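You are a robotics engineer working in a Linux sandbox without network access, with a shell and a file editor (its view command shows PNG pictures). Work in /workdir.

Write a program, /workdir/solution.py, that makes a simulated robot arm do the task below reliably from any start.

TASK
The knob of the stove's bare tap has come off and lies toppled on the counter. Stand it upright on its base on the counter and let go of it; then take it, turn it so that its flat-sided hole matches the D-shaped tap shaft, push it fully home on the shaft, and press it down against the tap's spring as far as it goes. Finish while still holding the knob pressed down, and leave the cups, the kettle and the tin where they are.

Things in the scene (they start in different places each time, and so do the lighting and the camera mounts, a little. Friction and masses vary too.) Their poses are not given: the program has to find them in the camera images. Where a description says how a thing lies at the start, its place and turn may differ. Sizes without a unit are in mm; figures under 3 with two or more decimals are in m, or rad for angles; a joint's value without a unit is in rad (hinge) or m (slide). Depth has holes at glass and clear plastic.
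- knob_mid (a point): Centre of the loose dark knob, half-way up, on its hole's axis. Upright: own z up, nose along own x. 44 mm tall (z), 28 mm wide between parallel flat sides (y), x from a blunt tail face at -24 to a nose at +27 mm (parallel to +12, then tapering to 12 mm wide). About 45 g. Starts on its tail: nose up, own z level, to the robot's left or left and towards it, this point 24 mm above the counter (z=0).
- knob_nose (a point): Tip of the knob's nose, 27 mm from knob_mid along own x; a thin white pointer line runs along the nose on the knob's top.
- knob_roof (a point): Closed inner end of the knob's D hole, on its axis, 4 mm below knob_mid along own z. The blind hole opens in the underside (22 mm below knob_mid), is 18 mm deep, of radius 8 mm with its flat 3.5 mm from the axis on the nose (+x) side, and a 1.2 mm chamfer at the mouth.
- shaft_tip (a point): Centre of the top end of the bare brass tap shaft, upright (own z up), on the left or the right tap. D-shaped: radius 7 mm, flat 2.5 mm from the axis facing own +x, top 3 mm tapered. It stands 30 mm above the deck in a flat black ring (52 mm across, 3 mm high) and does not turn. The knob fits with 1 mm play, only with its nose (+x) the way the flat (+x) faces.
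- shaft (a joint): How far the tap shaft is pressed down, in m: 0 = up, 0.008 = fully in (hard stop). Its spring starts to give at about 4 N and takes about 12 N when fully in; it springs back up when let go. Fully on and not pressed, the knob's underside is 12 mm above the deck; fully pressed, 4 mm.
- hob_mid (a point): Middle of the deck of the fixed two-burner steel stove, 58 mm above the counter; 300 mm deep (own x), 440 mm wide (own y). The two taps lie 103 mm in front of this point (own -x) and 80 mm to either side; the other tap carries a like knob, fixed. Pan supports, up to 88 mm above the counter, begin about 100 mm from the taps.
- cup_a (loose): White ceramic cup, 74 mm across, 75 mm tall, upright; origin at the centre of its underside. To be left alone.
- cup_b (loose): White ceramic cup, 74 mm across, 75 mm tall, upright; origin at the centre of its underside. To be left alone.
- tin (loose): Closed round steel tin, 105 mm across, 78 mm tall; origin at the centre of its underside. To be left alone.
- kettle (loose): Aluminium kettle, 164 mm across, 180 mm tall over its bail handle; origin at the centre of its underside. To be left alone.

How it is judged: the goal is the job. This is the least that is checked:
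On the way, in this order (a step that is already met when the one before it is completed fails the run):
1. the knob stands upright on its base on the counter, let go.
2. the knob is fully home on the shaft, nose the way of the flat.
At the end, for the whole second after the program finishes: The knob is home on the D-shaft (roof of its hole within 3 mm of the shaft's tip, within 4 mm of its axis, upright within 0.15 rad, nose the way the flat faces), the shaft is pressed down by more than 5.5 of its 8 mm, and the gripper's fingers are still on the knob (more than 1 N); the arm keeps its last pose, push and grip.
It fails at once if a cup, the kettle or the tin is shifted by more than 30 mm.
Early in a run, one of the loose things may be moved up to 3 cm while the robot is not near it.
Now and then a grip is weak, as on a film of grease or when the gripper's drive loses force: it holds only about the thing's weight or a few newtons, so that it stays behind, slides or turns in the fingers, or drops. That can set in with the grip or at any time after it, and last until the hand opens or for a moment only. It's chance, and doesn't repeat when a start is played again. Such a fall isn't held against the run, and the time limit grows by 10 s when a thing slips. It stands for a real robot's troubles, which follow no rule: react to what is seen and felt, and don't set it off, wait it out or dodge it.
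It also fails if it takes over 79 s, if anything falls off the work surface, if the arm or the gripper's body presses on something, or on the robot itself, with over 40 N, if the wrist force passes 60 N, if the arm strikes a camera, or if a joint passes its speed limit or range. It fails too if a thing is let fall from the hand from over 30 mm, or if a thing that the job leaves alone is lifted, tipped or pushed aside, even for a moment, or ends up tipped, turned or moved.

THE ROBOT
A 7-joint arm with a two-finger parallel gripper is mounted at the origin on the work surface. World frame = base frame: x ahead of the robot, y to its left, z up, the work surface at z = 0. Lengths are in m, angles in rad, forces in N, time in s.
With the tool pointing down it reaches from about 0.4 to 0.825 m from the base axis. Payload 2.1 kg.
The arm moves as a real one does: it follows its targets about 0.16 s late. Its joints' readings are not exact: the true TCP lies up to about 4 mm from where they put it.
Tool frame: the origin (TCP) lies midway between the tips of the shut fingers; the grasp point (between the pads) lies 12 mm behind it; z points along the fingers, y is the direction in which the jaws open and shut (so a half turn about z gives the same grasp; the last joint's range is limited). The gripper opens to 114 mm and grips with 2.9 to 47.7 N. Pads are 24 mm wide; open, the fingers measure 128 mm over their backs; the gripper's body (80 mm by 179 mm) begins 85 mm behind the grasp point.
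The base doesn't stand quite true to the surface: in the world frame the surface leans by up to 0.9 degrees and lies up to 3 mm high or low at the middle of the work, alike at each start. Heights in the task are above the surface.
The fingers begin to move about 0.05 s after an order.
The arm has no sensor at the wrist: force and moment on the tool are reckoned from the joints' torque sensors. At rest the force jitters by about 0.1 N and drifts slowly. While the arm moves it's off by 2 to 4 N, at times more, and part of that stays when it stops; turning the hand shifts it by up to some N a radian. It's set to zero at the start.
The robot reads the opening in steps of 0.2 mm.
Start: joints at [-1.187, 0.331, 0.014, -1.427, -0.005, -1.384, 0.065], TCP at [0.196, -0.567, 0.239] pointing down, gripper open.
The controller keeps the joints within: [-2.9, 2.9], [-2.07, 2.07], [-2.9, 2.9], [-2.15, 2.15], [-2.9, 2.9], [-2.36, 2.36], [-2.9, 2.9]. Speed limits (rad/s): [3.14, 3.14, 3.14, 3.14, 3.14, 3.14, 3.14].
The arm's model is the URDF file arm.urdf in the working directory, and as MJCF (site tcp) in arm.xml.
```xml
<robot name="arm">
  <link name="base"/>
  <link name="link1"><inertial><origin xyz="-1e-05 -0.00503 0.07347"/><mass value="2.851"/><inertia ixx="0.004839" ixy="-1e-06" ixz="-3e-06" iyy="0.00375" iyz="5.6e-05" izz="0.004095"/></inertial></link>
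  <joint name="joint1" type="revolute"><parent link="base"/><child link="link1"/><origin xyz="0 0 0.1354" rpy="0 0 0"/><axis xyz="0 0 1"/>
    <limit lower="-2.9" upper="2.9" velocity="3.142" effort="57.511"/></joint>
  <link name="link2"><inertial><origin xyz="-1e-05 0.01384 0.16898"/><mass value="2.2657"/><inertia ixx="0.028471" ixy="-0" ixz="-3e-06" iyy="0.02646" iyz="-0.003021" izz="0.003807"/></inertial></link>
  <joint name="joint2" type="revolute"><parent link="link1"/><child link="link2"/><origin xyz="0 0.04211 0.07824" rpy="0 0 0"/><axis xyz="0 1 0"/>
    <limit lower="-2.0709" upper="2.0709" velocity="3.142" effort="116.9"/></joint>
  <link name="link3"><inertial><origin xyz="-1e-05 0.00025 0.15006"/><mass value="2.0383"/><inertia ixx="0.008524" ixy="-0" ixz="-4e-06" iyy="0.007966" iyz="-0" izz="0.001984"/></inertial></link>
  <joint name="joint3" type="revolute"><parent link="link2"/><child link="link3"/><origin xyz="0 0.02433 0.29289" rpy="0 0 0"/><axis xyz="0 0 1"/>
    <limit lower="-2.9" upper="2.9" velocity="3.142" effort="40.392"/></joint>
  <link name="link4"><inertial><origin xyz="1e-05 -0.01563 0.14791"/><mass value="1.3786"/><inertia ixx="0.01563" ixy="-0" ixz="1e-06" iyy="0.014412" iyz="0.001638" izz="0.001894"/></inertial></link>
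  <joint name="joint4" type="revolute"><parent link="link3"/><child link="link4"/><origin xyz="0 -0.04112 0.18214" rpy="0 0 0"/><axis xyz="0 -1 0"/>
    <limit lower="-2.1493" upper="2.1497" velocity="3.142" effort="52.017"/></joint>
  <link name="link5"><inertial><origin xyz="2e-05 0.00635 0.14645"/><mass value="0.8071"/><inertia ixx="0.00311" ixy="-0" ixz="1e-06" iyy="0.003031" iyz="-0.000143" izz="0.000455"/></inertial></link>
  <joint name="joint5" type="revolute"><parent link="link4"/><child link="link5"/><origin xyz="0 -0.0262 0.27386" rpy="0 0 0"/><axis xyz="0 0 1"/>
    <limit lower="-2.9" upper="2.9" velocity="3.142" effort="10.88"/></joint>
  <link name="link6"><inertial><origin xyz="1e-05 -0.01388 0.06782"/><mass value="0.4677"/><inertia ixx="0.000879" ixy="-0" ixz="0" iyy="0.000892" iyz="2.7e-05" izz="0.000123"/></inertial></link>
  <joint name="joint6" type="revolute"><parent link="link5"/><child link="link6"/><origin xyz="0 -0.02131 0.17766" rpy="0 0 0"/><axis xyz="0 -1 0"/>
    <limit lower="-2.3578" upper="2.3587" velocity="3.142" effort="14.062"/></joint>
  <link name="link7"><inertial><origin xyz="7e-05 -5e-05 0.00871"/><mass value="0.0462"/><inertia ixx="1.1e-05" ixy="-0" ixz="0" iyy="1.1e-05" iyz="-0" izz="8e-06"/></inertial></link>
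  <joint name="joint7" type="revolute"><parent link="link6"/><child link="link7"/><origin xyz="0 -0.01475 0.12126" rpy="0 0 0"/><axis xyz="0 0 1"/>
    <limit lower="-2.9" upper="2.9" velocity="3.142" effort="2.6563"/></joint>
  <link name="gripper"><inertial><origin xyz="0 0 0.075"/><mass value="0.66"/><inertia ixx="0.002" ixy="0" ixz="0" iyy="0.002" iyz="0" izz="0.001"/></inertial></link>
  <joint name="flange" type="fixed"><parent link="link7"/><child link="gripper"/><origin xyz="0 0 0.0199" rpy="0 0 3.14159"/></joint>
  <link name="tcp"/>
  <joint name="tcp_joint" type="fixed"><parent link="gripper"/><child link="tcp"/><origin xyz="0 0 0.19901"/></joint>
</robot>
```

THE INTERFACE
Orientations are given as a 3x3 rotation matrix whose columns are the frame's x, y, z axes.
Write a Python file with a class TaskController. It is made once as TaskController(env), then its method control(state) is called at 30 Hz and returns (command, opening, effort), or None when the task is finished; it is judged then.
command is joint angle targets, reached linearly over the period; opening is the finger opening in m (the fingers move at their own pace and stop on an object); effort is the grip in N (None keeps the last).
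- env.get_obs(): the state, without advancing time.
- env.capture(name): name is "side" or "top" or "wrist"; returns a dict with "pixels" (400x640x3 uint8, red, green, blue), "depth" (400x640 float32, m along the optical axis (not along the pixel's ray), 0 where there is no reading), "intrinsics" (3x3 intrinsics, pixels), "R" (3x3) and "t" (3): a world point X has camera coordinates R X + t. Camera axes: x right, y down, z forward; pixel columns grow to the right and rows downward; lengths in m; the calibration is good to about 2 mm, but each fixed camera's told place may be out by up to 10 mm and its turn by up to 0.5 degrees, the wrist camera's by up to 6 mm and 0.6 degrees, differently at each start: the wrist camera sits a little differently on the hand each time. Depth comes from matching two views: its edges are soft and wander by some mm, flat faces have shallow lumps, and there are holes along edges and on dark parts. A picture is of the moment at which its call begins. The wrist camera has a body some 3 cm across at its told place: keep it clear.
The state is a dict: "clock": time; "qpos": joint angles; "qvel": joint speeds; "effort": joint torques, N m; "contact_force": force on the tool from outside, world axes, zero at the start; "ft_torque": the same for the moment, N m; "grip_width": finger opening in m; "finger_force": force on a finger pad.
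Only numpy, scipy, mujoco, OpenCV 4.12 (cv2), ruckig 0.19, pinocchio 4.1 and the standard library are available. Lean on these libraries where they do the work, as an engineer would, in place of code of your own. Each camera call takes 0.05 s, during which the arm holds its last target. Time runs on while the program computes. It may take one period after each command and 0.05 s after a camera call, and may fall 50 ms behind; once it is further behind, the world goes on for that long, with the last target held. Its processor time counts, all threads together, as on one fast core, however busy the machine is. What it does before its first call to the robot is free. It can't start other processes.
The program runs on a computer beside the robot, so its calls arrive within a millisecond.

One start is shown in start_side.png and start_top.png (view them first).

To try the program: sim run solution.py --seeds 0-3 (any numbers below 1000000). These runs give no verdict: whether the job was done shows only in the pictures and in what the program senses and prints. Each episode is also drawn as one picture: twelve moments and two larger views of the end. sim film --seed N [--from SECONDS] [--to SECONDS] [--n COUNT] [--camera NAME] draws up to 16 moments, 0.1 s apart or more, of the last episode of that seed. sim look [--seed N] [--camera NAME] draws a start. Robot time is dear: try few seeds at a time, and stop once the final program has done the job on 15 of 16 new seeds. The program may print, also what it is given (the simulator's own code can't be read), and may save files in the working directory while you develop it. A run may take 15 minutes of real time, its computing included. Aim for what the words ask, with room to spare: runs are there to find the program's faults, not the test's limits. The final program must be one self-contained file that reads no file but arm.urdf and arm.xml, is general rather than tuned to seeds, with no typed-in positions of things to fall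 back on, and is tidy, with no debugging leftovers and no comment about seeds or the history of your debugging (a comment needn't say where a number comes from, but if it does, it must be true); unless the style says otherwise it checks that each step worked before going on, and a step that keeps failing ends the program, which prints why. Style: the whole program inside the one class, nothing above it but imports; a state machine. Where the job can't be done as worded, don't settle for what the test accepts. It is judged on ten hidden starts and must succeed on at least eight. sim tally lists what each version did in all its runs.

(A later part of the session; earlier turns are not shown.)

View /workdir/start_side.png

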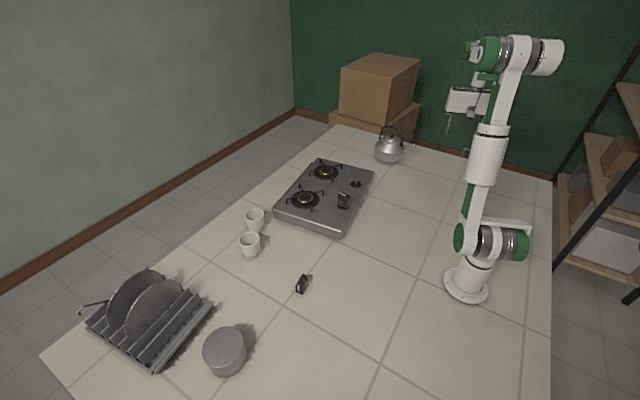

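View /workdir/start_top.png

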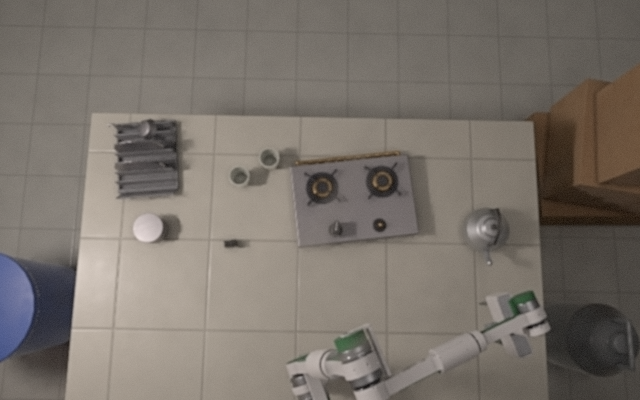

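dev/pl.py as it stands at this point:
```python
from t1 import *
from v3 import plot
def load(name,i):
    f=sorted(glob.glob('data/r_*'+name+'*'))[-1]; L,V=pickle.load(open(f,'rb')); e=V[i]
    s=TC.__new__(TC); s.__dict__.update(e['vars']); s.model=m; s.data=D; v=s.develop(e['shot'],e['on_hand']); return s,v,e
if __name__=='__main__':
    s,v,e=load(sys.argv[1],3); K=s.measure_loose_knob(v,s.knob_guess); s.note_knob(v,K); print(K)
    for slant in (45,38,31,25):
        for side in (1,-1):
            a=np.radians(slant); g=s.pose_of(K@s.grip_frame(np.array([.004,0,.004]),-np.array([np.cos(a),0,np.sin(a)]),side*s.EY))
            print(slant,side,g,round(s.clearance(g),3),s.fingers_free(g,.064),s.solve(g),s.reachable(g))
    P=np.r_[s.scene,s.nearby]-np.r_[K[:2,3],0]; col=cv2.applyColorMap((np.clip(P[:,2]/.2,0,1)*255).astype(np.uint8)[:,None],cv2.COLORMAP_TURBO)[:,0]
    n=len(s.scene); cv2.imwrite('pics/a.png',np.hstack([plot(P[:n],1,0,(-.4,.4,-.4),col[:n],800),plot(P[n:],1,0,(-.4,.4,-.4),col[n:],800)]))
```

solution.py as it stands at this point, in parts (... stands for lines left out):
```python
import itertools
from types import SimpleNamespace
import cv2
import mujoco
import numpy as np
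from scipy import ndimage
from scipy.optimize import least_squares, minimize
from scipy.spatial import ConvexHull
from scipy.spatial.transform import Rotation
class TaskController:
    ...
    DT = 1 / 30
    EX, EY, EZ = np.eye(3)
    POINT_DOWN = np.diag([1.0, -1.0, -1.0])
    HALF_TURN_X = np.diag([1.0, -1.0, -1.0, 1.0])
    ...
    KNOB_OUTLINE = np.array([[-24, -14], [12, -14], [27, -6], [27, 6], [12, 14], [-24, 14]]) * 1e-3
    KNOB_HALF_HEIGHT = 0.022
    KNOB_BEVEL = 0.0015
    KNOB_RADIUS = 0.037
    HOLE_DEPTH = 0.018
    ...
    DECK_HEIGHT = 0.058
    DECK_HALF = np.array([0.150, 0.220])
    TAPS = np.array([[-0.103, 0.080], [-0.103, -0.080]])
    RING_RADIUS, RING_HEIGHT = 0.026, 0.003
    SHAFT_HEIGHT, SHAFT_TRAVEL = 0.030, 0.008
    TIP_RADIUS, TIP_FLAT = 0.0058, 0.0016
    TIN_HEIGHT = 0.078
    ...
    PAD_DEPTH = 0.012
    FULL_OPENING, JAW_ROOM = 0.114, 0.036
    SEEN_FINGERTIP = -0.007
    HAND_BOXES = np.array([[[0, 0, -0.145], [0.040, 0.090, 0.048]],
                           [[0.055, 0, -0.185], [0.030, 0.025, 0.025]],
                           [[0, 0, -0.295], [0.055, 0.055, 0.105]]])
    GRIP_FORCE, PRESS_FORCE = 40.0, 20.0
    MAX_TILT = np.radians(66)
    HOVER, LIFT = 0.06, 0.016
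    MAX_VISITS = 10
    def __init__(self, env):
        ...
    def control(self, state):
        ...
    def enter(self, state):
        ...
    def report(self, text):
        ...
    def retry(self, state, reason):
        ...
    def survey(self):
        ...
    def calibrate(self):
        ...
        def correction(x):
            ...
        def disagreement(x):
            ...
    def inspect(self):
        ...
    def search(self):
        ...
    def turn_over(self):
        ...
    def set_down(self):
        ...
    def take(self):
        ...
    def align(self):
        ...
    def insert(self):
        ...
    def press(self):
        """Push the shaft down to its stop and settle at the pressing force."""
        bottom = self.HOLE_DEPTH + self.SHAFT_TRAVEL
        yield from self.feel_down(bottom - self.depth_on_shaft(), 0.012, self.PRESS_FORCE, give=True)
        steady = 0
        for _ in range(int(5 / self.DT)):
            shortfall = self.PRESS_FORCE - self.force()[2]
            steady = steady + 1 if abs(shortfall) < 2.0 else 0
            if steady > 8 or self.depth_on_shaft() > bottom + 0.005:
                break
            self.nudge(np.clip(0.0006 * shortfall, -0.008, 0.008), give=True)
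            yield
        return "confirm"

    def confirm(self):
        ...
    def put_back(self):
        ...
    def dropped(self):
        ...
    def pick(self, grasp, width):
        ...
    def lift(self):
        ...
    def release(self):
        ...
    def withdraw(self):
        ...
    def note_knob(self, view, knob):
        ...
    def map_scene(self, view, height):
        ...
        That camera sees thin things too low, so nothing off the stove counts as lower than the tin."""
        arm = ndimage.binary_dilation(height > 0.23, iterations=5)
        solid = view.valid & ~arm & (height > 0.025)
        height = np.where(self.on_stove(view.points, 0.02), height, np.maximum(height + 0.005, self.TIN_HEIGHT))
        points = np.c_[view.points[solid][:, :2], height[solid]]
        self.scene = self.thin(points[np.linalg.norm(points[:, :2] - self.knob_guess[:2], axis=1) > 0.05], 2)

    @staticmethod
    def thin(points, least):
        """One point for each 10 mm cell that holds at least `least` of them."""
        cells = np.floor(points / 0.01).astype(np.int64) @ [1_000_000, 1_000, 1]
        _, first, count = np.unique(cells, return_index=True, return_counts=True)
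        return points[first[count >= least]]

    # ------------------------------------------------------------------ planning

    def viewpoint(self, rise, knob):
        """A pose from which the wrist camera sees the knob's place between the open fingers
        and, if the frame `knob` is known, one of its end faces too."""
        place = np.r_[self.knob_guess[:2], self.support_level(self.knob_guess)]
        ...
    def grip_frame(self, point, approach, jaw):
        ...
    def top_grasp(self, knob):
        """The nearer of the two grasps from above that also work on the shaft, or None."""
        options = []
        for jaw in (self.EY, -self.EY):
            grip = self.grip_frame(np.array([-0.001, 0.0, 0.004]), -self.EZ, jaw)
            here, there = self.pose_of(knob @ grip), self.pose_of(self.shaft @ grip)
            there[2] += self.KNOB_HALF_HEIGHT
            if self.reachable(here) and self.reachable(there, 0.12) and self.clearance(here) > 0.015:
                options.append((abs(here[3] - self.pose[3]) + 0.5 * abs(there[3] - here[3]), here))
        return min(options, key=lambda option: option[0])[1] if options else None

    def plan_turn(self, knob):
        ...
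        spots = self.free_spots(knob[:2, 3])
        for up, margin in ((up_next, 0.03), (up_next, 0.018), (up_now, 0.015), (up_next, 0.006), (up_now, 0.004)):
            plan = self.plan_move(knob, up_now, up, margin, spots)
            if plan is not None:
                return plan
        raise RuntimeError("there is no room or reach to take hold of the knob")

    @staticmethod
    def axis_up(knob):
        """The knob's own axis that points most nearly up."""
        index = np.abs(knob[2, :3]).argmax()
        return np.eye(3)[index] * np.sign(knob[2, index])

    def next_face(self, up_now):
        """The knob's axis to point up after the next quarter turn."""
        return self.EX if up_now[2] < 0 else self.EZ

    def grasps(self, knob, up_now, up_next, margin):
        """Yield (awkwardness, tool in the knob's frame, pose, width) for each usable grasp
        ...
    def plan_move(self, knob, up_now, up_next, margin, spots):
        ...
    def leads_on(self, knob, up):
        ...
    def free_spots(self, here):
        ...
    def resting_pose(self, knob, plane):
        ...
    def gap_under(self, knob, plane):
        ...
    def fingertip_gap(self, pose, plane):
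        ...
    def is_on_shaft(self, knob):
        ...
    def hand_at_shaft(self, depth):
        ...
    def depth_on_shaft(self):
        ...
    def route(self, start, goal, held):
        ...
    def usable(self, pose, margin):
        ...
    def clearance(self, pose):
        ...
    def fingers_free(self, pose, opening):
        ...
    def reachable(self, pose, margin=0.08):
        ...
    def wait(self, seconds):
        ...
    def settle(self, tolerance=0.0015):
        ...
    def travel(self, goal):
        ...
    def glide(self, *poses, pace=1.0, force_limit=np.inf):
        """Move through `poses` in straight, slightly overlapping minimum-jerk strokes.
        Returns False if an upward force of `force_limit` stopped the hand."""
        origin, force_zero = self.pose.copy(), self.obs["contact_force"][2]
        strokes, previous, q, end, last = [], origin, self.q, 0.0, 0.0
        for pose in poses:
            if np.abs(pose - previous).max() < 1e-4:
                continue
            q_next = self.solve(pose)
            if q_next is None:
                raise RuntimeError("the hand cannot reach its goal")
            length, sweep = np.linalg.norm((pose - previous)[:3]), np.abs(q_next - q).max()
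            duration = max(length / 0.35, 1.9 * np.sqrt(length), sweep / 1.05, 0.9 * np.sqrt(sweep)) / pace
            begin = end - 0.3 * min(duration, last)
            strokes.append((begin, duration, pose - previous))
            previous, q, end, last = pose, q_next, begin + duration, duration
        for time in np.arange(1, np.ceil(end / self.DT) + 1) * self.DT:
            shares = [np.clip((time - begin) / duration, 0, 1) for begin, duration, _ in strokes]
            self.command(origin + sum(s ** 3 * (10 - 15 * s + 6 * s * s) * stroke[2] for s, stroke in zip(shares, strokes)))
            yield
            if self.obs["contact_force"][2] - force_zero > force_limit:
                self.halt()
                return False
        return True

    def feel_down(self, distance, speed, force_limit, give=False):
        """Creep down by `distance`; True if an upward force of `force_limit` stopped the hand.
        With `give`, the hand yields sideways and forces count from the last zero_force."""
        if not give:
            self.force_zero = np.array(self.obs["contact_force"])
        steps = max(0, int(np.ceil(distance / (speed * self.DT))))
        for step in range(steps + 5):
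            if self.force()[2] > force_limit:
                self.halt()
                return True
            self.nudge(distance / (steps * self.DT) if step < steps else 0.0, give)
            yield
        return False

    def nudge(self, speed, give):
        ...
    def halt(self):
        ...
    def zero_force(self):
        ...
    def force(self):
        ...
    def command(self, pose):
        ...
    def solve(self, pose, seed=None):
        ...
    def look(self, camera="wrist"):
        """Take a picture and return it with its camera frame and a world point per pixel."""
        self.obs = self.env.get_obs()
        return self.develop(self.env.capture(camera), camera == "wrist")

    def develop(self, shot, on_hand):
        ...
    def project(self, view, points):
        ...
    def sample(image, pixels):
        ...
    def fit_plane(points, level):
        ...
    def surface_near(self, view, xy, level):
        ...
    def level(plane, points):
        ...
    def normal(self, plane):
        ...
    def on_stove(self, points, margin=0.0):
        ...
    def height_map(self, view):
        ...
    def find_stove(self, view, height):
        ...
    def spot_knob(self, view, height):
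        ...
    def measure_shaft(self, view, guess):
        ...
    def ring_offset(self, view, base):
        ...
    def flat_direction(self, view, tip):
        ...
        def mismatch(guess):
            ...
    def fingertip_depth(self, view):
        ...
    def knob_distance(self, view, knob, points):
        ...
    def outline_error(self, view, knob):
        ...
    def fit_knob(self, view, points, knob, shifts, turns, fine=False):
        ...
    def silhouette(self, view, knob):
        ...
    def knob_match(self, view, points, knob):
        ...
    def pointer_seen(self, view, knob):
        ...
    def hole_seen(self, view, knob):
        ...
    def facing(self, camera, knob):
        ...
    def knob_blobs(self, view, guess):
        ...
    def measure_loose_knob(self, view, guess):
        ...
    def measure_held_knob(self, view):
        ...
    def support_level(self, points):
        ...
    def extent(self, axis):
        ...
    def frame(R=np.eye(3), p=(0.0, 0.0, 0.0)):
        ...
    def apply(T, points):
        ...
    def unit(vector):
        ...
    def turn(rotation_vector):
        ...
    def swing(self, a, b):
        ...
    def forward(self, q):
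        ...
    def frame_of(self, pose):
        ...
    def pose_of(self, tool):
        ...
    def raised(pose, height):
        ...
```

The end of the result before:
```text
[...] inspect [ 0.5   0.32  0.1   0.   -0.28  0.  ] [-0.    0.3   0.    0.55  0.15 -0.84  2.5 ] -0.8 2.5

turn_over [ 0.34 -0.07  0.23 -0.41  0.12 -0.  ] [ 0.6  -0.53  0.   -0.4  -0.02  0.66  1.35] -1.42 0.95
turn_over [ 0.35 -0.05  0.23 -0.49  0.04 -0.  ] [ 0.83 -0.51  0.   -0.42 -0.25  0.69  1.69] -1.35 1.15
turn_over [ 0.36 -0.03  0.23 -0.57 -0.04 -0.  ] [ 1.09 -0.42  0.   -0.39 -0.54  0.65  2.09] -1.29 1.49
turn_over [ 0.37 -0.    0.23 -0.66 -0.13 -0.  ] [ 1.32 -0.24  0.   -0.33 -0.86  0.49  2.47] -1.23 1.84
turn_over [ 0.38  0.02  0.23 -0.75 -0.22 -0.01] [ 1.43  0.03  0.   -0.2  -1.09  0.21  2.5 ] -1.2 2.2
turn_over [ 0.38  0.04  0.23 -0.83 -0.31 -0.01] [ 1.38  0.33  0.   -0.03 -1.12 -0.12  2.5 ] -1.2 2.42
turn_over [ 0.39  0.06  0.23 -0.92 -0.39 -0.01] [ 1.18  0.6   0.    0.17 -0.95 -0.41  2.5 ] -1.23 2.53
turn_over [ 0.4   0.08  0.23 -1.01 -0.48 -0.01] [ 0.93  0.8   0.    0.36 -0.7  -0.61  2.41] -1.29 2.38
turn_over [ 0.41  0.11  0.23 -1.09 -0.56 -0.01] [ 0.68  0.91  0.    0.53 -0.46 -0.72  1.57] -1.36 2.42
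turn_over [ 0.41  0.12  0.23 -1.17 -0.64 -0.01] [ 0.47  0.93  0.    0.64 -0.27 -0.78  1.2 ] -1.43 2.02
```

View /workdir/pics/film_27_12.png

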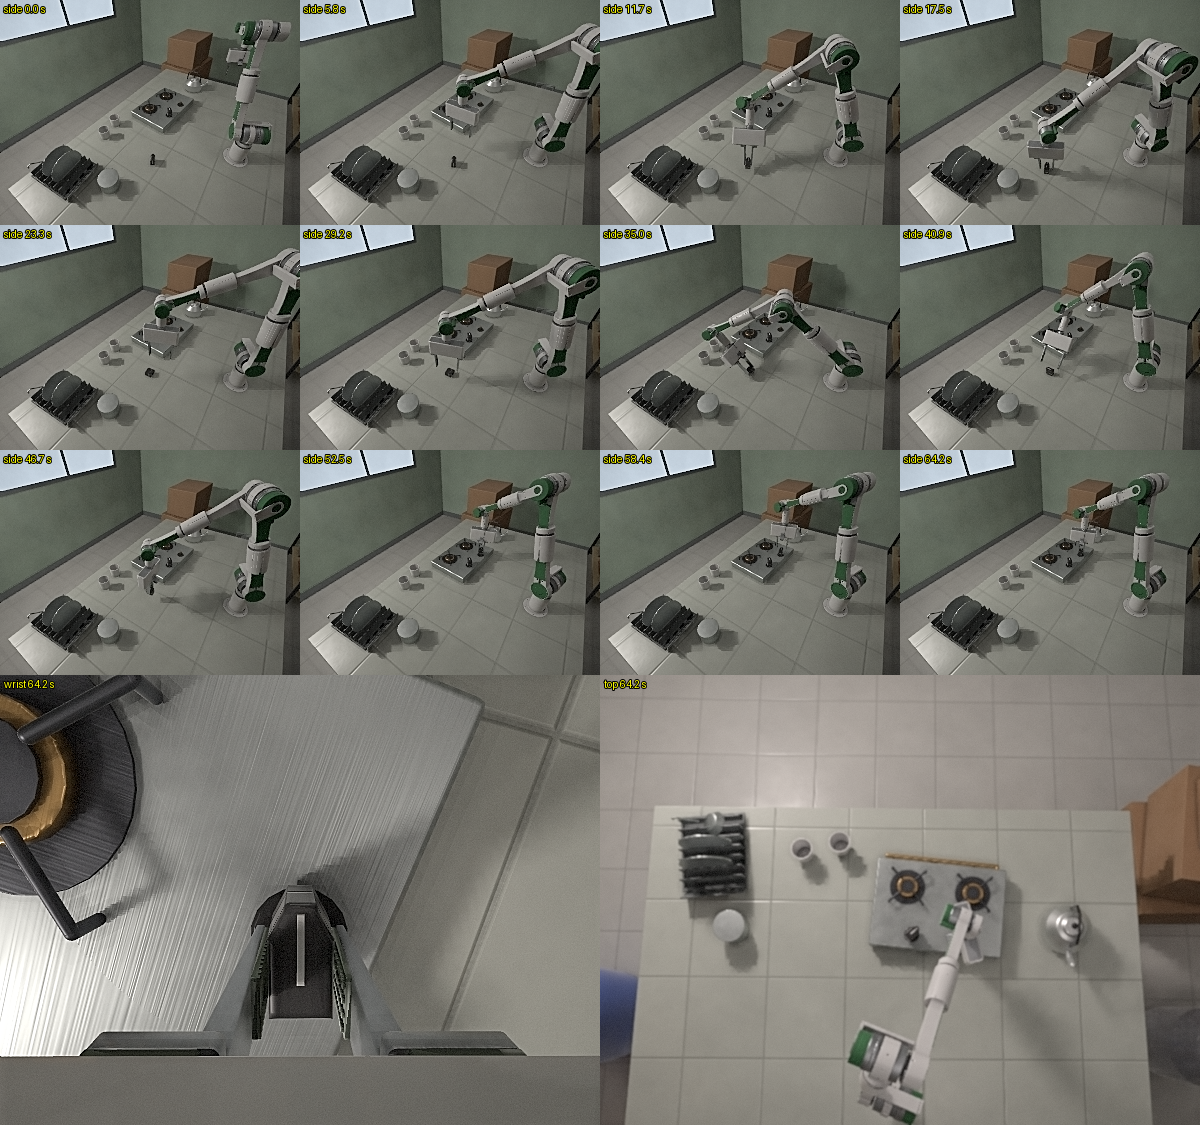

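```bash
cd /workdir; python - <<'E'
s=open('solution.py').read()
def rep(a,b):
    global s
    assert a in s,a
    s=s.replace(a,b)
def cut(a,b,new):
    global s
    i=s.index(a); j=s.index(b,i); s=s[:i]+new+s[j:]
cut("            q_next = self.solve(pose)\n","            yield\n            if self.obs[\"contact_force\"][2] - force_zero",'''            path = [q]
            for share in self.ease(np.linspace(0.1, 1.0, 10)):
                path.append(self.solve(previous + share * (pose - previous), path[-1]))
                if path[-1] is None:
                    raise RuntimeError("the hand cannot reach its goal")
            # Joint speed is what a stroke of one second would need.
            length, joint_speed = np.linalg.norm((pose - previous)[:3]), 10 * np.abs(np.diff(path, axis=0)).max()
            duration = max(length / 0.35, 1.9 * np.sqrt(length), joint_speed / 2.1, 0.66 * np.sqrt(joint_speed)) / pace
            begin = end - 0.3 * min(duration, last)
            strokes.append((begin, duration, pose - previous))
            previous, q, end, last = pose, path[-1], begin + duration, duration
        for time in np.arange(1, np.ceil(end / self.DT) + 1) * self.DT:
            self.command(origin + sum(self.ease((time - begin) / span) * change for begin, span, change in strokes))
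''')
rep("    def feel_down(",'''    @staticmethod
    def ease(time):
        """Share of a minimum-jerk stroke that is done at a share `time` of its duration."""
        s = np.clip(time, 0.0, 1.0)
        return s ** 3 * (10 - 15 * s + 6 * s * s)

    def feel_down(''')
rep("            # Joint speed is what a stroke of one second would need.\n            length, joint_speed = np.linalg.norm((pose - previous)[:3]), 10 * np.abs(np.diff(path, axis=0)).max()\n",
"            length = np.linalg.norm((pose - previous)[:3])\n            joint_speed = 10 * np.abs(np.diff(path, axis=0)).max()      # if the stroke took one second\n")
rep('''            if steady > 8 or self.depth_on_shaft() > bottom + 0.005:
''','''            room = self.fingertip_gap(self.pose_of(self.forward(self.obs["qpos"])), self.deck)
            if steady > 8 or room < 0.009 or self.depth_on_shaft() > bottom + 0.009:
''')
rep('''        self.obs = self.env.get_obs()
        return self.develop(self.env.capture(camera), camera == "wrist")
''','''        self.obs = self.env.get_obs()
        return self.develop(self.env.capture(camera), camera == "wrist")
''')
open('solution.py','w').write(s)
E
awk 'length>120{print FNR": "length}' solution.py; sed -n 1,480p solution.py
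```

```text
import itertools
from types import SimpleNamespace

import cv2
import mujoco
import numpy as np
from scipy import ndimage
from scipy.optimize import least_squares, minimize
from scipy.spatial import ConvexHull
from scipy.spatial.transform import Rotation


class TaskController:
    """Stands a toppled stove knob up, then fits it on its D-shaft and holds it pressed.

    Every state is a generator method: it yields once per control period and returns the
    name of the next state. Frames are 4x4 matrices. A hand "pose" is the vector
    (x, y, z, yaw, pitch, roll) of the TCP; with all angles zero the hand points down.
    """

    DT = 1 / 30
    EX, EY, EZ = np.eye(3)
    POINT_DOWN = np.diag([1.0, -1.0, -1.0])
    HALF_TURN_X = np.diag([1.0, -1.0, -1.0, 1.0])

    # Knob, in its own frame.
    KNOB_OUTLINE = np.array([[-24, -14], [12, -14], [27, -6], [27, 6], [12, 14], [-24, 14]]) * 1e-3
    KNOB_HALF_HEIGHT = 0.022
    KNOB_BEVEL = 0.0015
    KNOB_RADIUS = 0.037
    HOLE_DEPTH = 0.018

    # Stove and counter.
    DECK_HEIGHT = 0.058
    DECK_HALF = np.array([0.150, 0.220])
    TAPS = np.array([[-0.103, 0.080], [-0.103, -0.080]])
    RING_RADIUS, RING_HEIGHT = 0.026, 0.003
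    SHAFT_HEIGHT, SHAFT_TRAVEL = 0.030, 0.008
    TIP_RADIUS, TIP_FLAT = 0.0058, 0.0016
    TIN_HEIGHT = 0.078

    # Hand. Boxes are (centre, half size) in the tool frame: body, camera, wrist.
    PAD_DEPTH = 0.012
    FULL_OPENING, JAW_ROOM = 0.114, 0.036
    SEEN_FINGERTIP = -0.007
    HAND_BOXES = np.array([[[0, 0, -0.145], [0.040, 0.090, 0.048]],
                           [[0.055, 0, -0.185], [0.030, 0.025, 0.025]],
                           [[0, 0, -0.295], [0.055, 0.055, 0.105]]])
    GRIP_FORCE, PRESS_FORCE = 40.0, 20.0
    MAX_TILT = np.radians(66)
    HOVER, LIFT = 0.06, 0.016

    MAX_VISITS = 10

    def __init__(self, env):
        self.env = env
        self.model = mujoco.MjModel.from_xml_path("arm.xml")
        self.data = mujoco.MjData(self.model)
        self.joint_limit = np.abs(self.model.jnt_range).min(axis=1) - 0.02

        outline = self.KNOB_OUTLINE
        inset = outline - np.sign(outline) * self.KNOB_BEVEL
        top = self.KNOB_HALF_HEIGHT
        rims = ((outline, -top), (outline, top - self.KNOB_BEVEL), (inset, top))
        self.corners = np.array([[x, y, z] for rim, z in rims for x, y in rim])
        self.faces = np.unique(ConvexHull(self.corners).equations.round(6), axis=0)

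        self.obs = env.get_obs()
        self.q = np.array(self.obs["qpos"], float)
        self.pose = self.pose_of(self.forward(self.q))
        self.park = self.pose.copy()
        self.opening = self.FULL_OPENING

        self.mount = None                       # wrist camera in the tool frame
        self.top_shift = np.zeros(3)            # correction to the top camera's told place
        self.stove = self.stove_relief = self.shaft = self.bare_tap = self.other_tap = None
        self.counter, self.deck = np.zeros(3), None     # planes, see fit_plane
        self.scene = self.nearby = None         # obstacle points: all, and those last seen up close
        self.knob = self.knob_guess = self.free_spot = None
        self.look_yaw = np.pi / 2 + 0.3         # the knob's top faces left at the start
        self.in_hand = None                     # knob in the tool frame while it is held
        self.put_pose = self.put_axis = None    # where and on which face to put the knob down
        self.has_stood = False
        self.force_zero = np.zeros(3)
        self.jams = 0

        self.visits = {}
        self.state = self.steps = None
        self.enter("survey")

    # ------------------------------------------------------------------ state machine

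    def control(self, state):
        self.obs = state
        try:
            if self.in_hand is not None:
                if state["grip_width"] < 0.005:
                    self.enter("dropped")
                elif state["grip_width"] > 0.024:
                    self.knob_guess = self.forward(state["qpos"])[:3, 3]
            while self.state != "done":
                try:
                    next(self.steps)
                    return self.q.copy(), self.opening, self.GRIP_FORCE
                except StopIteration as finished:
                    self.enter(finished.value)
        except RuntimeError as reason:
            self.report(f"giving up: {reason}")
        return None

    def enter(self, state):
        self.visits[state] = self.visits.get(state, 0) + 1
        if self.visits[state] > self.MAX_VISITS:
            raise RuntimeError(f"'{state}' was tried {self.MAX_VISITS} times without getting the job done")
        self.state = state
        if state != "done":
            self.steps = getattr(self, state)()

    def report(self, text):
        print(f"{self.obs['clock']:5.1f} s  {self.state}: {text}")

    def retry(self, state, reason):
        self.report(reason)
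        return state

    # ------------------------------------------------------------------ states

    def survey(self):
        """Find the stove, its bare tap, the knob and the obstacles with the top camera."""
        yield
        view = self.look("top")
        height = self.height_map(view)
        self.stove = self.find_stove(view, height)
        if self.stove is None:
            return self.retry("survey", "no stove in the top picture")
        self.stove_relief = np.where(self.on_stove(view.points, 0.04), height, 0.0)
        places = self.spot_knob(view, height)
        if not places:
            return self.retry("survey", "no knob in the top picture")
        self.knob_guess = places[0]
        taps = self.apply(self.stove, np.c_[self.TAPS, [self.SHAFT_HEIGHT] * 2])
        self.bare_tap, self.other_tap = sorted(taps, key=lambda tap: np.percentile(
            height[view.valid & (np.linalg.norm(view.points[..., :2] - tap[:2], axis=2) < 0.025)], 75))
        self.map_scene(view, height)
        return "calibrate"

    def calibrate(self):
        """Measure the shaft from two sides; their difference tells how the wrist camera sits."""
        tap = self.bare_tap
        sights = []
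        for side in (-1.4, 1.4):
            yield from self.travel(np.r_[tap + self.EZ * 0.04, np.arctan2(tap[1], tap[0]) + side, 0, 0])
            yield from self.settle()
            view = self.look()
            shaft = self.measure_shaft(view, tap)
            if shaft is None:
                return self.retry("calibrate", "the shaft is not to be seen")
            sights.append((view.tool, np.linalg.inv(view.tool) @ shaft))
        depth_error = self.fingertip_depth(view) - self.SEEN_FINGERTIP

        def correction(x):
            return self.frame(self.turn([x[0], x[1], 0.0]), [x[2], x[3], -depth_error])

        def disagreement(x):
            first, second = (tool @ correction(x) @ shaft for tool, shaft in sights)
            return (first - second)[:2, 2:].ravel()

        fix = correction(least_squares(disagreement, np.zeros(4)).x)
        first, second = (tool @ fix @ shaft for tool, shaft in sights)
        if np.linalg.norm(fix[:3, 3]) > 0.015 or first[:3, 0] @ second[:3, 0] < np.cos(0.15):
            return self.retry("calibrate", "the two views of the shaft disagree")
        self.mount = fix @ self.mount
        self.shaft = second
        up = second[:3, 2]
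        self.deck = np.r_[-up[:2], up @ second[:3, 3] - self.SHAFT_HEIGHT] / up[2]
        self.counter = self.deck - self.EZ * self.DECK_HEIGHT

        self.top_shift = np.r_[(second[:3, 3] - tap)[:2], 0.0]
        for places in (self.stove[:3, 3], self.other_tap, self.knob_guess, self.scene):
            places += self.top_shift
        self.free_spot = self.knob_guess[:2].copy()
        return "inspect"

    def inspect(self):
        """Measure how the loose knob lies and choose what to do with it."""
        self.opening = self.FULL_OPENING
        knob, wide = None, False
        for _ in range(4):
            yield from self.travel(self.viewpoint(0.22 if wide else 0.11, knob))
            yield from self.settle()
            view = self.look()
            knob = self.measure_loose_knob(view, self.knob_guess)
            if knob is None:
                if wide:
                    break
                wide = True
                continue
            close = not wide and np.linalg.norm((knob[:3, 3] - self.knob_guess)[:2]) < 0.06
            self.knob_guess, self.look_yaw, wide = knob[:3, 3].copy(), self.pose[3], False
            # Only a clear view of an end face tells the top from the underside.
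            if close and abs(self.facing(view.camera, knob)) > 0.25:
                break
        if knob is None:
            return self.retry("search", "the knob is not where it was expected")
        self.note_knob(view, knob)

        upright = knob[2, 2] > 0.99
        if upright and not self.on_stove(knob[:3, 3]) and self.gap_under(knob, self.counter) < 0.003:
            self.has_stood = True
        if self.has_stood and (upright or self.is_on_shaft(knob)) and self.top_grasp(knob) is not None:
            return "take"
        return "turn_over"

    def search(self):
        """Move the arm out of the way and find the knob with the top camera."""
        yield from self.travel(self.park)
        yield from self.settle()
        view = self.look("top")
        height = self.height_map(view)
        places = self.spot_knob(view, height)
        if not places:
            return self.retry("search", "no knob in the top picture")
        self.knob_guess = places[(self.visits["search"] - 1) % len(places)]
        self.map_scene(view, height)
        return "inspect"

    def turn_over(self):
        """Take the knob at a slant and swing it a quarter turn towards upright."""
        grasp, width, self.put_pose, self.put_axis = self.plan_turn(self.knob)
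        if not (yield from self.pick(grasp, width)):
            return "inspect"
        if not (yield from self.lift()):
            return "set_down"
        yield from self.travel(self.raised(self.put_pose, 2 * self.LIFT))
        return "set_down"

    def set_down(self):
        """Lower the held knob flat onto what is below it and let go."""
        yield from self.settle()
        view = self.look()
        seen = self.measure_held_knob(view)
        if seen is not None:
            self.in_hand = seen
        place = (view.tool @ self.in_hand)[:3, 3]
        plane = self.surface_near(view, place[:2], self.support_level(place))
        if plane is None:
            plane = self.deck if self.on_stove(place) else self.counter
        if seen is None:
            self.report("the knob is not clearly seen in the hand, lowering it by feel")
            pose = self.raised(self.pose, 0.003 - self.fingertip_gap(self.pose, plane))
        else:
            pose = self.resting_pose(view.tool @ seen, plane)
            yield from self.glide(self.raised(pose, min(0.006, self.pose[2] - pose[2])), pace=0.6)
            yield from self.settle(0.003)
        yield from self.feel_down(self.pose[2] - pose[2] + 0.001, 0.015, 5.0)
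        yield from self.release()
        return "inspect"

    def take(self):
        """Grip the upright knob from above across its flat sides."""
        grasp = self.top_grasp(self.knob)
        self.opening = self.FULL_OPENING
        yield from self.travel(self.raised(grasp, self.HOVER))
        yield from self.settle()
        view = self.look()
        knob = self.measure_loose_knob(view, self.knob_guess)
        if knob is None or np.abs(knob - self.knob)[:3].max() > 0.15:
            return self.retry("inspect", "the knob does not stand as it did")
        self.note_knob(view, knob)
        grasp = self.top_grasp(knob)
        if grasp is None or not (yield from self.pick(grasp, 2 * self.extent(self.EY))):
            return "inspect"
        if self.is_on_shaft(knob):
            yield from self.zero_force()
            return "press"
        self.put_axis = self.EZ
        if not self.on_stove(knob[:3, 3]):
            self.put_pose = grasp
        return "align" if (yield from self.lift()) else "set_down"

    def align(self):
        """See the held knob and the shaft in one picture, then bring the hole over the shaft."""
        above = self.hand_at_shaft(-0.012)
        aside = above.copy()
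        aside[:2] -= 0.052 * np.array([np.cos(above[3]), np.sin(above[3])])
        yield from self.travel(aside)
        yield from self.settle()
        view = self.look()
        shaft = self.measure_shaft(view, self.shaft[:3, 3])
        seen = self.measure_held_knob(view)
        if seen is None:
            return self.retry("put_back", "the knob is not clearly seen in the hand")
        self.in_hand = seen
        if -seen[2, 2] < np.cos(0.2) or abs(seen[0, 3]) > 0.008 or not -0.014 < seen[2, 3] < 0.004:
            return self.retry("put_back", "the knob has slipped in the fingers")
        if shaft is None or shaft[:3, 0] @ self.shaft[:3, 0] < np.cos(0.2):
            return self.retry("align", "the shaft is not clearly seen")
        self.shaft = shaft
        yield from self.glide(self.hand_at_shaft(-0.010), self.hand_at_shaft(-0.004), pace=0.6)
        yield from self.zero_force()
        return "insert"

    def insert(self):
        """Slide the knob down the shaft, giving way sideways, until its roof is about to land."""
        blocked = yield from self.feel_down(self.HOLE_DEPTH - 0.003 - self.depth_on_shaft(), 0.014, 9.0, give=True)
        if not blocked or self.depth_on_shaft() > self.HOLE_DEPTH - 0.005:
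            return "press"
        yield from self.withdraw()
        self.jams += 1
        return self.retry("align" if self.jams % 2 else "put_back", "the knob did not go onto the shaft")

    def press(self):
        """Push the shaft down to its stop and settle at the pressing force."""
        bottom = self.HOLE_DEPTH + self.SHAFT_TRAVEL
        yield from self.feel_down(bottom - self.depth_on_shaft(), 0.012, self.PRESS_FORCE, give=True)
        steady = 0
        for _ in range(int(5 / self.DT)):
            shortfall = self.PRESS_FORCE - self.force()[2]
            steady = steady + 1 if abs(shortfall) < 2.0 else 0
            room = self.fingertip_gap(self.pose_of(self.forward(self.obs["qpos"])), self.deck)
            if steady > 8 or room < 0.009 or self.depth_on_shaft() > bottom + 0.009:
                break
            self.nudge(np.clip(0.0006 * shortfall, -0.008, 0.008), give=True)
            yield
        return "confirm"

    def confirm(self):
        """Check by sight and by feel that the knob is home, down and firmly held."""
        view = self.look()
        seen = self.measure_held_knob(view)
        deck = self.surface_near(view, self.shaft[:2, 3], self.level(self.deck, self.shaft[:3, 3]))
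        if seen is None or deck is None:
            yield from self.withdraw()
            return self.retry("align", "the knob is not clearly seen on the shaft")
        knob = view.tool @ seen
        gap = self.gap_under(knob, deck)
        yield from self.wait(0.2)
        push = self.force()[2]
        home_gap = self.SHAFT_HEIGHT - self.HOLE_DEPTH - self.SHAFT_TRAVEL
        self.report(f"knob {gap * 1e3:.1f} mm above the deck, pushed with {push:.1f} N")
        if abs(gap - home_gap) < 0.002 and push > self.PRESS_FORCE - 4 and self.obs["finger_force"] > 5:
            return "done"
        if gap < self.SHAFT_HEIGHT - self.SHAFT_TRAVEL - 0.004:
            yield from self.glide(self.raised(self.pose, max(0.0, home_gap + self.SHAFT_TRAVEL - gap)), pace=0.5)
            yield from self.release()
            return self.retry("inspect", "the knob is on the shaft but not held down, gripping anew")
        self.in_hand = seen
        yield from self.withdraw()
        return self.retry("put_back", "the knob is not on the shaft")

    def put_back(self):
        """Carry a badly held knob back to its place on the counter."""
        yield from self.travel(self.raised(self.put_pose, 0.045))
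        return "set_down"

    def dropped(self):
        """The fingers have shut on nothing: get clear and let the knob come to rest."""
        self.in_hand = None
        self.report("the knob has left the hand")
        yield from self.glide(self.raised(self.pose, 0.04))
        self.opening = self.FULL_OPENING
        yield from self.wait(0.4)
        self.look_yaw = self.pose[3]
        return "inspect"

    # ------------------------------------------------------------------ actions

    def pick(self, grasp, width):
        """Come down on the knob and shut the fingers; True if they hold something of its width."""
        self.opening = width + self.JAW_ROOM
        self.look_yaw = grasp[3]
        hover = self.raised(grasp, self.HOVER)
        yield from self.travel(hover)
        yield from self.settle(0.003)
        arrived = yield from self.glide(grasp, pace=0.5, force_limit=12.0)
        if arrived:
            yield from self.settle(0.0008)
            self.opening = 0.0
            for _ in range(int(1.2 / self.DT)):
                yield
                if self.obs["finger_force"] > 0.7 * self.GRIP_FORCE:
                    break
            yield from self.wait(0.1)
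            if abs(self.obs["grip_width"] - width) < 0.004:
                self.in_hand = np.linalg.inv(self.frame_of(grasp)) @ self.knob
                self.in_hand[1, 3] = 0.0
                return True
        self.report("the fingers did not shut on the knob" if arrived else "something is in the fingers' way")
        self.opening = width + self.JAW_ROOM
        yield from self.wait(0.4)
        yield from self.glide(hover)
        return False

    def lift(self):
        """Raise the hand a little; True if the knob came along, firmly held."""
        yield from self.glide(self.raised(self.pose, self.LIFT), pace=0.6)
        yield from self.settle(0.002)
        seen = self.measure_held_knob(self.look())
        if seen is not None:
            slip = np.linalg.inv(self.in_hand) @ seen
            self.in_hand = seen
            in_place = np.linalg.norm(slip[:3, 3]) < 0.006 and np.linalg.norm(cv2.Rodrigues(slip[:3, :3])[0]) < 0.2
            if in_place and self.obs["finger_force"] > 0.5 * self.GRIP_FORCE:
                return True
        self.report("the knob is not firmly held")
        self.put_axis = None
        return False

    def release(self):
        """Open the fingers and draw the hand straight up."""
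        knob = self.frame_of(self.pose) @ self.in_hand
        next_grasp = self.top_grasp(knob) if knob[2, 2] > 0.99 else None
        self.look_yaw = (self.pose if next_grasp is None else next_grasp)[3]
        self.knob_guess, self.in_hand = knob[:3, 3], None
        self.opening = min(self.obs["grip_width"] + self.JAW_ROOM, self.FULL_OPENING)
        yield from self.wait(0.4)
        yield from self.glide(self.raised(self.pose, self.HOVER))

    def withdraw(self):
        """Pull the knob straight up until it is clear of the shaft."""
        yield from self.glide(self.raised(self.pose, self.depth_on_shaft() + 0.012), pace=0.5)

    def note_knob(self, view, knob):
        """Keep the knob's frame, and the surface and the obstacles seen around it."""
        self.knob, self.knob_guess = knob, knob[:3, 3].copy()
        if not self.on_stove(self.knob_guess):
            plane = self.surface_near(view, knob[:2, 3], self.level(self.counter, self.knob_guess))
            self.counter = self.counter if plane is None else plane
        masked = cv2.dilate((self.silhouette(view, knob) | view.hand).view(np.uint8), np.ones((11, 11)))
        clear = view.valid & (masked == 0)
        points = view.points[clear]
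        self.nearby = self.thin(points[points[:, 2] > self.level(self.counter, points) + 0.015], 8)
        # This closer view replaces the known points that it sees, or sees through.
        cols, rows = self.project(view, self.scene).T
        seen_depth = ndimage.map_coordinates(view.depth * clear, [rows, cols], order=0)
        own_depth = self.apply(np.linalg.inv(view.camera), self.scene)[:, 2]
        replaced = (seen_depth > 0) & (own_depth > 0) & (seen_depth > own_depth - 0.005)
        self.scene = self.thin(np.r_[self.nearby, self.scene[~replaced]], 1)

    def map_scene(self, view, height):
        """Keep everything that the top camera sees standing about, but for the arm and the knob.
        That camera sees thin things too low, so nothing off the stove counts as lower than the tin."""
        arm = ndimage.binary_dilation(height > 0.23, iterations=5)
        solid = view.valid & ~arm & (height > 0.025)
        height = np.where(self.on_stove(view.points, 0.02), height, np.maximum(height + 0.005, self.TIN_HEIGHT))
        points = np.c_[view.points[solid][:, :2], height[solid]]
        self.scene = self.thin(points[np.linalg.norm(points[:, :2] - self.knob_guess[:2], axis=1) > 0.05], 2)

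    @staticmethod
    def thin(points, least):
        """One point for each 10 mm cell that holds at least `least` of them."""
        cells = np.floor(points / 0.01).astype(np.int64) @ [1_000_000, 1_000, 1]
        _, first, count = np.unique(cells, return_index=True, return_counts=True)
        return points[first[count >= least]]

    # ------------------------------------------------------------------ planning

    def viewpoint(self, rise, knob):
        """A pose from which the wrist camera sees the knob's place between the open fingers
        and, if the frame `knob` is known, one of its end faces too."""
        place = np.r_[self.knob_guess[:2], self.support_level(self.knob_guess)]
        options = []
        for turn in np.arange(-7, 9) * np.pi / 8:
            R = self.turn(self.EZ * (self.look_yaw + turn)) @ self.POINT_DOWN
            position = place + rise * self.EZ + 0.04 * R[:, 0]
            radius = np.hypot(*position[:2])
            position[:2] *= np.clip(radius, 0.43, 0.79) / radius
            tool = self.frame(R, position)
            x, y, z = self.apply(np.linalg.inv(tool @ self.mount), place)
            hidden = y / z > 0.26 or abs(x) / z > 0.18
            edge_on = knob is not None and abs(self.facing(tool @ self.mount, knob)) < 0.31
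            pose = self.pose_of(tool)
            options.append((20 * hidden + 10 * edge_on + abs(turn) + 0.01 * abs(pose[3] - self.pose[3]), pose))
        for _, pose in sorted(options, key=lambda option: option[0]):
            if self.reachable(pose) and self.clearance(pose) > 0.02:
                return pose
        raise RuntimeError("the knob lies out of reach")

    def grip_frame(self, point, approach, jaw):
        """Tool frame with its grasp point at `point`."""
```

```bash
cd /workdir; python - <<'E'
s=open('solution.py').read()
def rep(a,b):
    global s
    assert s.count(a)==1,a
    s=s.replace(a,b)
rep('''        self.opening = self.FULL_OPENING
        knob, wide = None, False
''','''        knob, wide = None, False
''')
rep("                wide = True\n","                wide, self.opening = True, self.FULL_OPENING\n")
rep('''        self.opening = self.FULL_OPENING
        yield from self.travel(self.raised(grasp, self.HOVER))''','''        self.opening = self.KNOB_WIDTH + self.JAW_ROOM
        yield from self.travel(self.raised(grasp, self.HOVER))''')
rep("self.pick(grasp, 2 * self.extent(self.EY))","self.pick(grasp, self.KNOB_WIDTH)")
rep("    KNOB_HALF_HEIGHT = 0.022\n","    KNOB_WIDTH, KNOB_HALF_HEIGHT = 0.028, 0.022\n")
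rep("    KNOB_RADIUS = 0.037\n","    KNOB_RADIUS = 0.037                         # of a ball around it\n")
rep("0.0058, 0.0016\n","0.0058, 0.0016       # the D on the shaft's end, inside its taper\n")
rep("    SEEN_FINGERTIP = -0.007\n","    SEEN_FINGERTIP = -0.007                     # usual result of fingertip_depth\n")
rep("""            if self.reachable(here) and self.reachable(there, 0.12) and self.clearance(here) > 0.015:
""","""            room = self.clearance(here) > 0.015 and self.fingers_free(here, self.KNOB_WIDTH + self.JAW_ROOM)
            if room and self.reachable(here) and self.reachable(there, 0.12):
""")
rep("""        if abs(gap - home_gap) < 0.002 and push > self.PRESS_FORCE - 4 and self.obs["finger_force"] > 5:
""","""        down = self.is_on_shaft(knob) and abs(gap - home_gap) < 0.0015
        if down and push > self.PRESS_FORCE - 4 and self.obs["finger_force"] > 0.7 * self.GRIP_FORCE:
""")
rep("""        self.counter, self.deck = np.zeros(3), None     # planes, see fit_plane
""","""        self.counter = self.deck = np.zeros(3)  # planes, see fit_plane
""")
rep("""    (x, y, z, yaw, pitch, roll) of the TCP; with all angles zero the hand points down.
""","""    (x, y, z, yaw, pitch, roll) of the TCP; with all angles zero the hand points down.

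    Usual course:  survey, calibrate, inspect, turn_over, set_down, inspect, take, align,
                   insert, press, confirm, done
    After trouble: dropped, search and put_back all lead back to inspect
""")
open('solution.py','w').write(s)
E
cat > dev/d5.py <<'E'
from pl import *
for f in sorted(glob.glob('data/r_*')):
    L,V=pickle.load(open(f,'rb')); out=[]
    for i,e in enumerate(V):
        s=TC.__new__(TC); s.__dict__.update(e['vars']); s.model=m; s.data=D; v=s.develop(e['shot'],e['on_hand'])
        if i==0:
            h=s.height_map(v); st=s.find_stove(v,h); taps=s.apply(st,np.c_[s.TAPS,[.03]*2]); out.append([round(float(np.percentile(h[v.valid&(np.linalg.norm(v.points[...,:2]-t[:2],axis=2)<.025)],75)),3) for t in taps])
        if i==2: out.append(round(float(s.fingertip_depth(v))*1e3,1))
        if e.get('loose') is not None and e['loose'][2,2]>.99: s.note_knob(v,e['loose']); out.append(s.top_grasp(e['loose']) is not None)
    print(f,out)
E
(cd dev; OMP_NUM_THREADS=1 python d5.py); sim run solution.py --seeds 100-107
```

```text
data/r_17554_273.pk [[0.109, 0.063], -8.1, True, True]
data/r_17848_369.pk [[0.061, 0.114], -10.7, True, True, True, True, True, True]
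data/r_17948_305.pk [[0.112, 0.064], -7.9]
data/r_18042_8737.pk [[0.064, 0.109], -8.3, True, True, True]
data/r_18096_2941.pk [[0.065, 0.114], -8.2, True, True, True, True]
data/r_18152_2012.pk [[0.112, 0.065], -3.8, True, True]
data/r_18405_305.pk [[0.112, 0.064], -7.9, True, True]
data/r_18486_8737.pk [[0.064, 0.109], -8.5, True, True, True, True]
data/r_18560_2012.pk [[0.112, 0.065], -3.8, True, True, True, True]
data/r_18666_7645.pk [[0.066, 0.111], -4.8, True, True, True, True]
data/r_18851_7645.pk [[0.066, 0.111], -4.9, True, True, True, True, True, True]
data/r_18944_8114.pk [[0.109, 0.067], -10.2, True, True, True, True]
data/r_19032_3111.pk [[0.111, 0.063], -9.3, True, True, True, True]
data/r_19085_1009.pk [[0.064, 0.11], -7.5, True, True, True, True]
seed 100: ran (32.27 s, 0.28 s of it while the program computed)
  peaks (forces smoothed over 0.04 s; joint_speed as a share of its limit): {'wrist_N': 19.85, 'joint_speed': 0.82}
  printed:
     31.0 s  confirm: knob 3.8 mm above the deck, pushed with 19.7 N
seed 101: ran (30.59 s, 0.14 s of it while the program computed)
  peaks (forces smoothed over 0.04 s; joint_speed as a share of its limit): {'wrist_N': 21.32, 'joint_speed': 0.68}
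  printed:
     29.3 s  confirm: knob 3.8 mm above the deck, pushed with 20.3 N
seed 102: ran (47.43 s, 0.43 s of it while the program computed)
  peaks (forces smoothed over 0.04 s; joint_speed as a share of its limit): {'wrist_N': 22.09, 'joint_speed': 0.81}
  printed:
     17.3 s  turn_over: the knob is not firmly held
     46.1 s  confirm: knob 3.9 mm above the deck, pushed with 21.8 N
seed 103: ran (34.65 s, 0.37 s of it while the program computed)
  peaks (forces smoothed over 0.04 s; joint_speed as a share of its limit): {'wrist_N': 21.46, 'joint_speed': 0.82}
  printed:
     33.4 s  confirm: knob 3.8 mm above the deck, pushed with 21.2 N
seed 104: ran (27.91 s, 0.23 s of it while the program computed)
  peaks (forces smoothed over 0.04 s; joint_speed as a share of its limit): {'wrist_N': 22.1, 'joint_speed': 0.68}
  printed:
     26.6 s  confirm: knob 3.8 mm above the deck, pushed with 20.9 N
seed 105: ran (29.6 s, 0.22 s of it while the program computed)
  peaks (forces smoothed over 0.04 s; joint_speed as a share of its limit): {'wrist_N': 21.82, 'joint_speed': 0.68}
  printed:
     28.3 s  confirm: knob 3.8 mm above the deck, pushed with 21.1 N
seed 106: ran (28.24 s, 0.29 s of it while the program computed)
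  peaks (forces smoothed over 0.04 s; joint_speed as a share of its limit): {'wrist_N': 20.98, 'joint_speed': 0.68}
  printed:
     26.9 s  confirm: knob 3.8 mm above the deck, pushed with 20.8 N
seed 107: ran (35.57 s, 0.28 s of it while the program computed)
  peaks (forces smoothed over 0.04 s; joint_speed as a share of its limit): {'wrist_N': 21.42, 'joint_speed': 0.83}
  printed:
     34.3 s  confirm: knob 3.8 mm above the deck, pushed with 20.7 N
seed 100 drawn, picture: /workdir/pics/film_37_100.png
seed 101 drawn, picture: /workdir/pics/film_37_101.png
seed 102 drawn, picture: /workdir/pics/film_37_102.png
seed 103 drawn, picture: /workdir/pics/film_37_103.png
seed 104 drawn, picture: /workdir/pics/film_37_104.png
seed 105 drawn, picture: /workdir/pics/film_37_105.png
seed 106 drawn, picture: /workdir/pics/film_37_106.png
seed 107 drawn, picture: /workdir/pics/film_37_107.png
8 run
```

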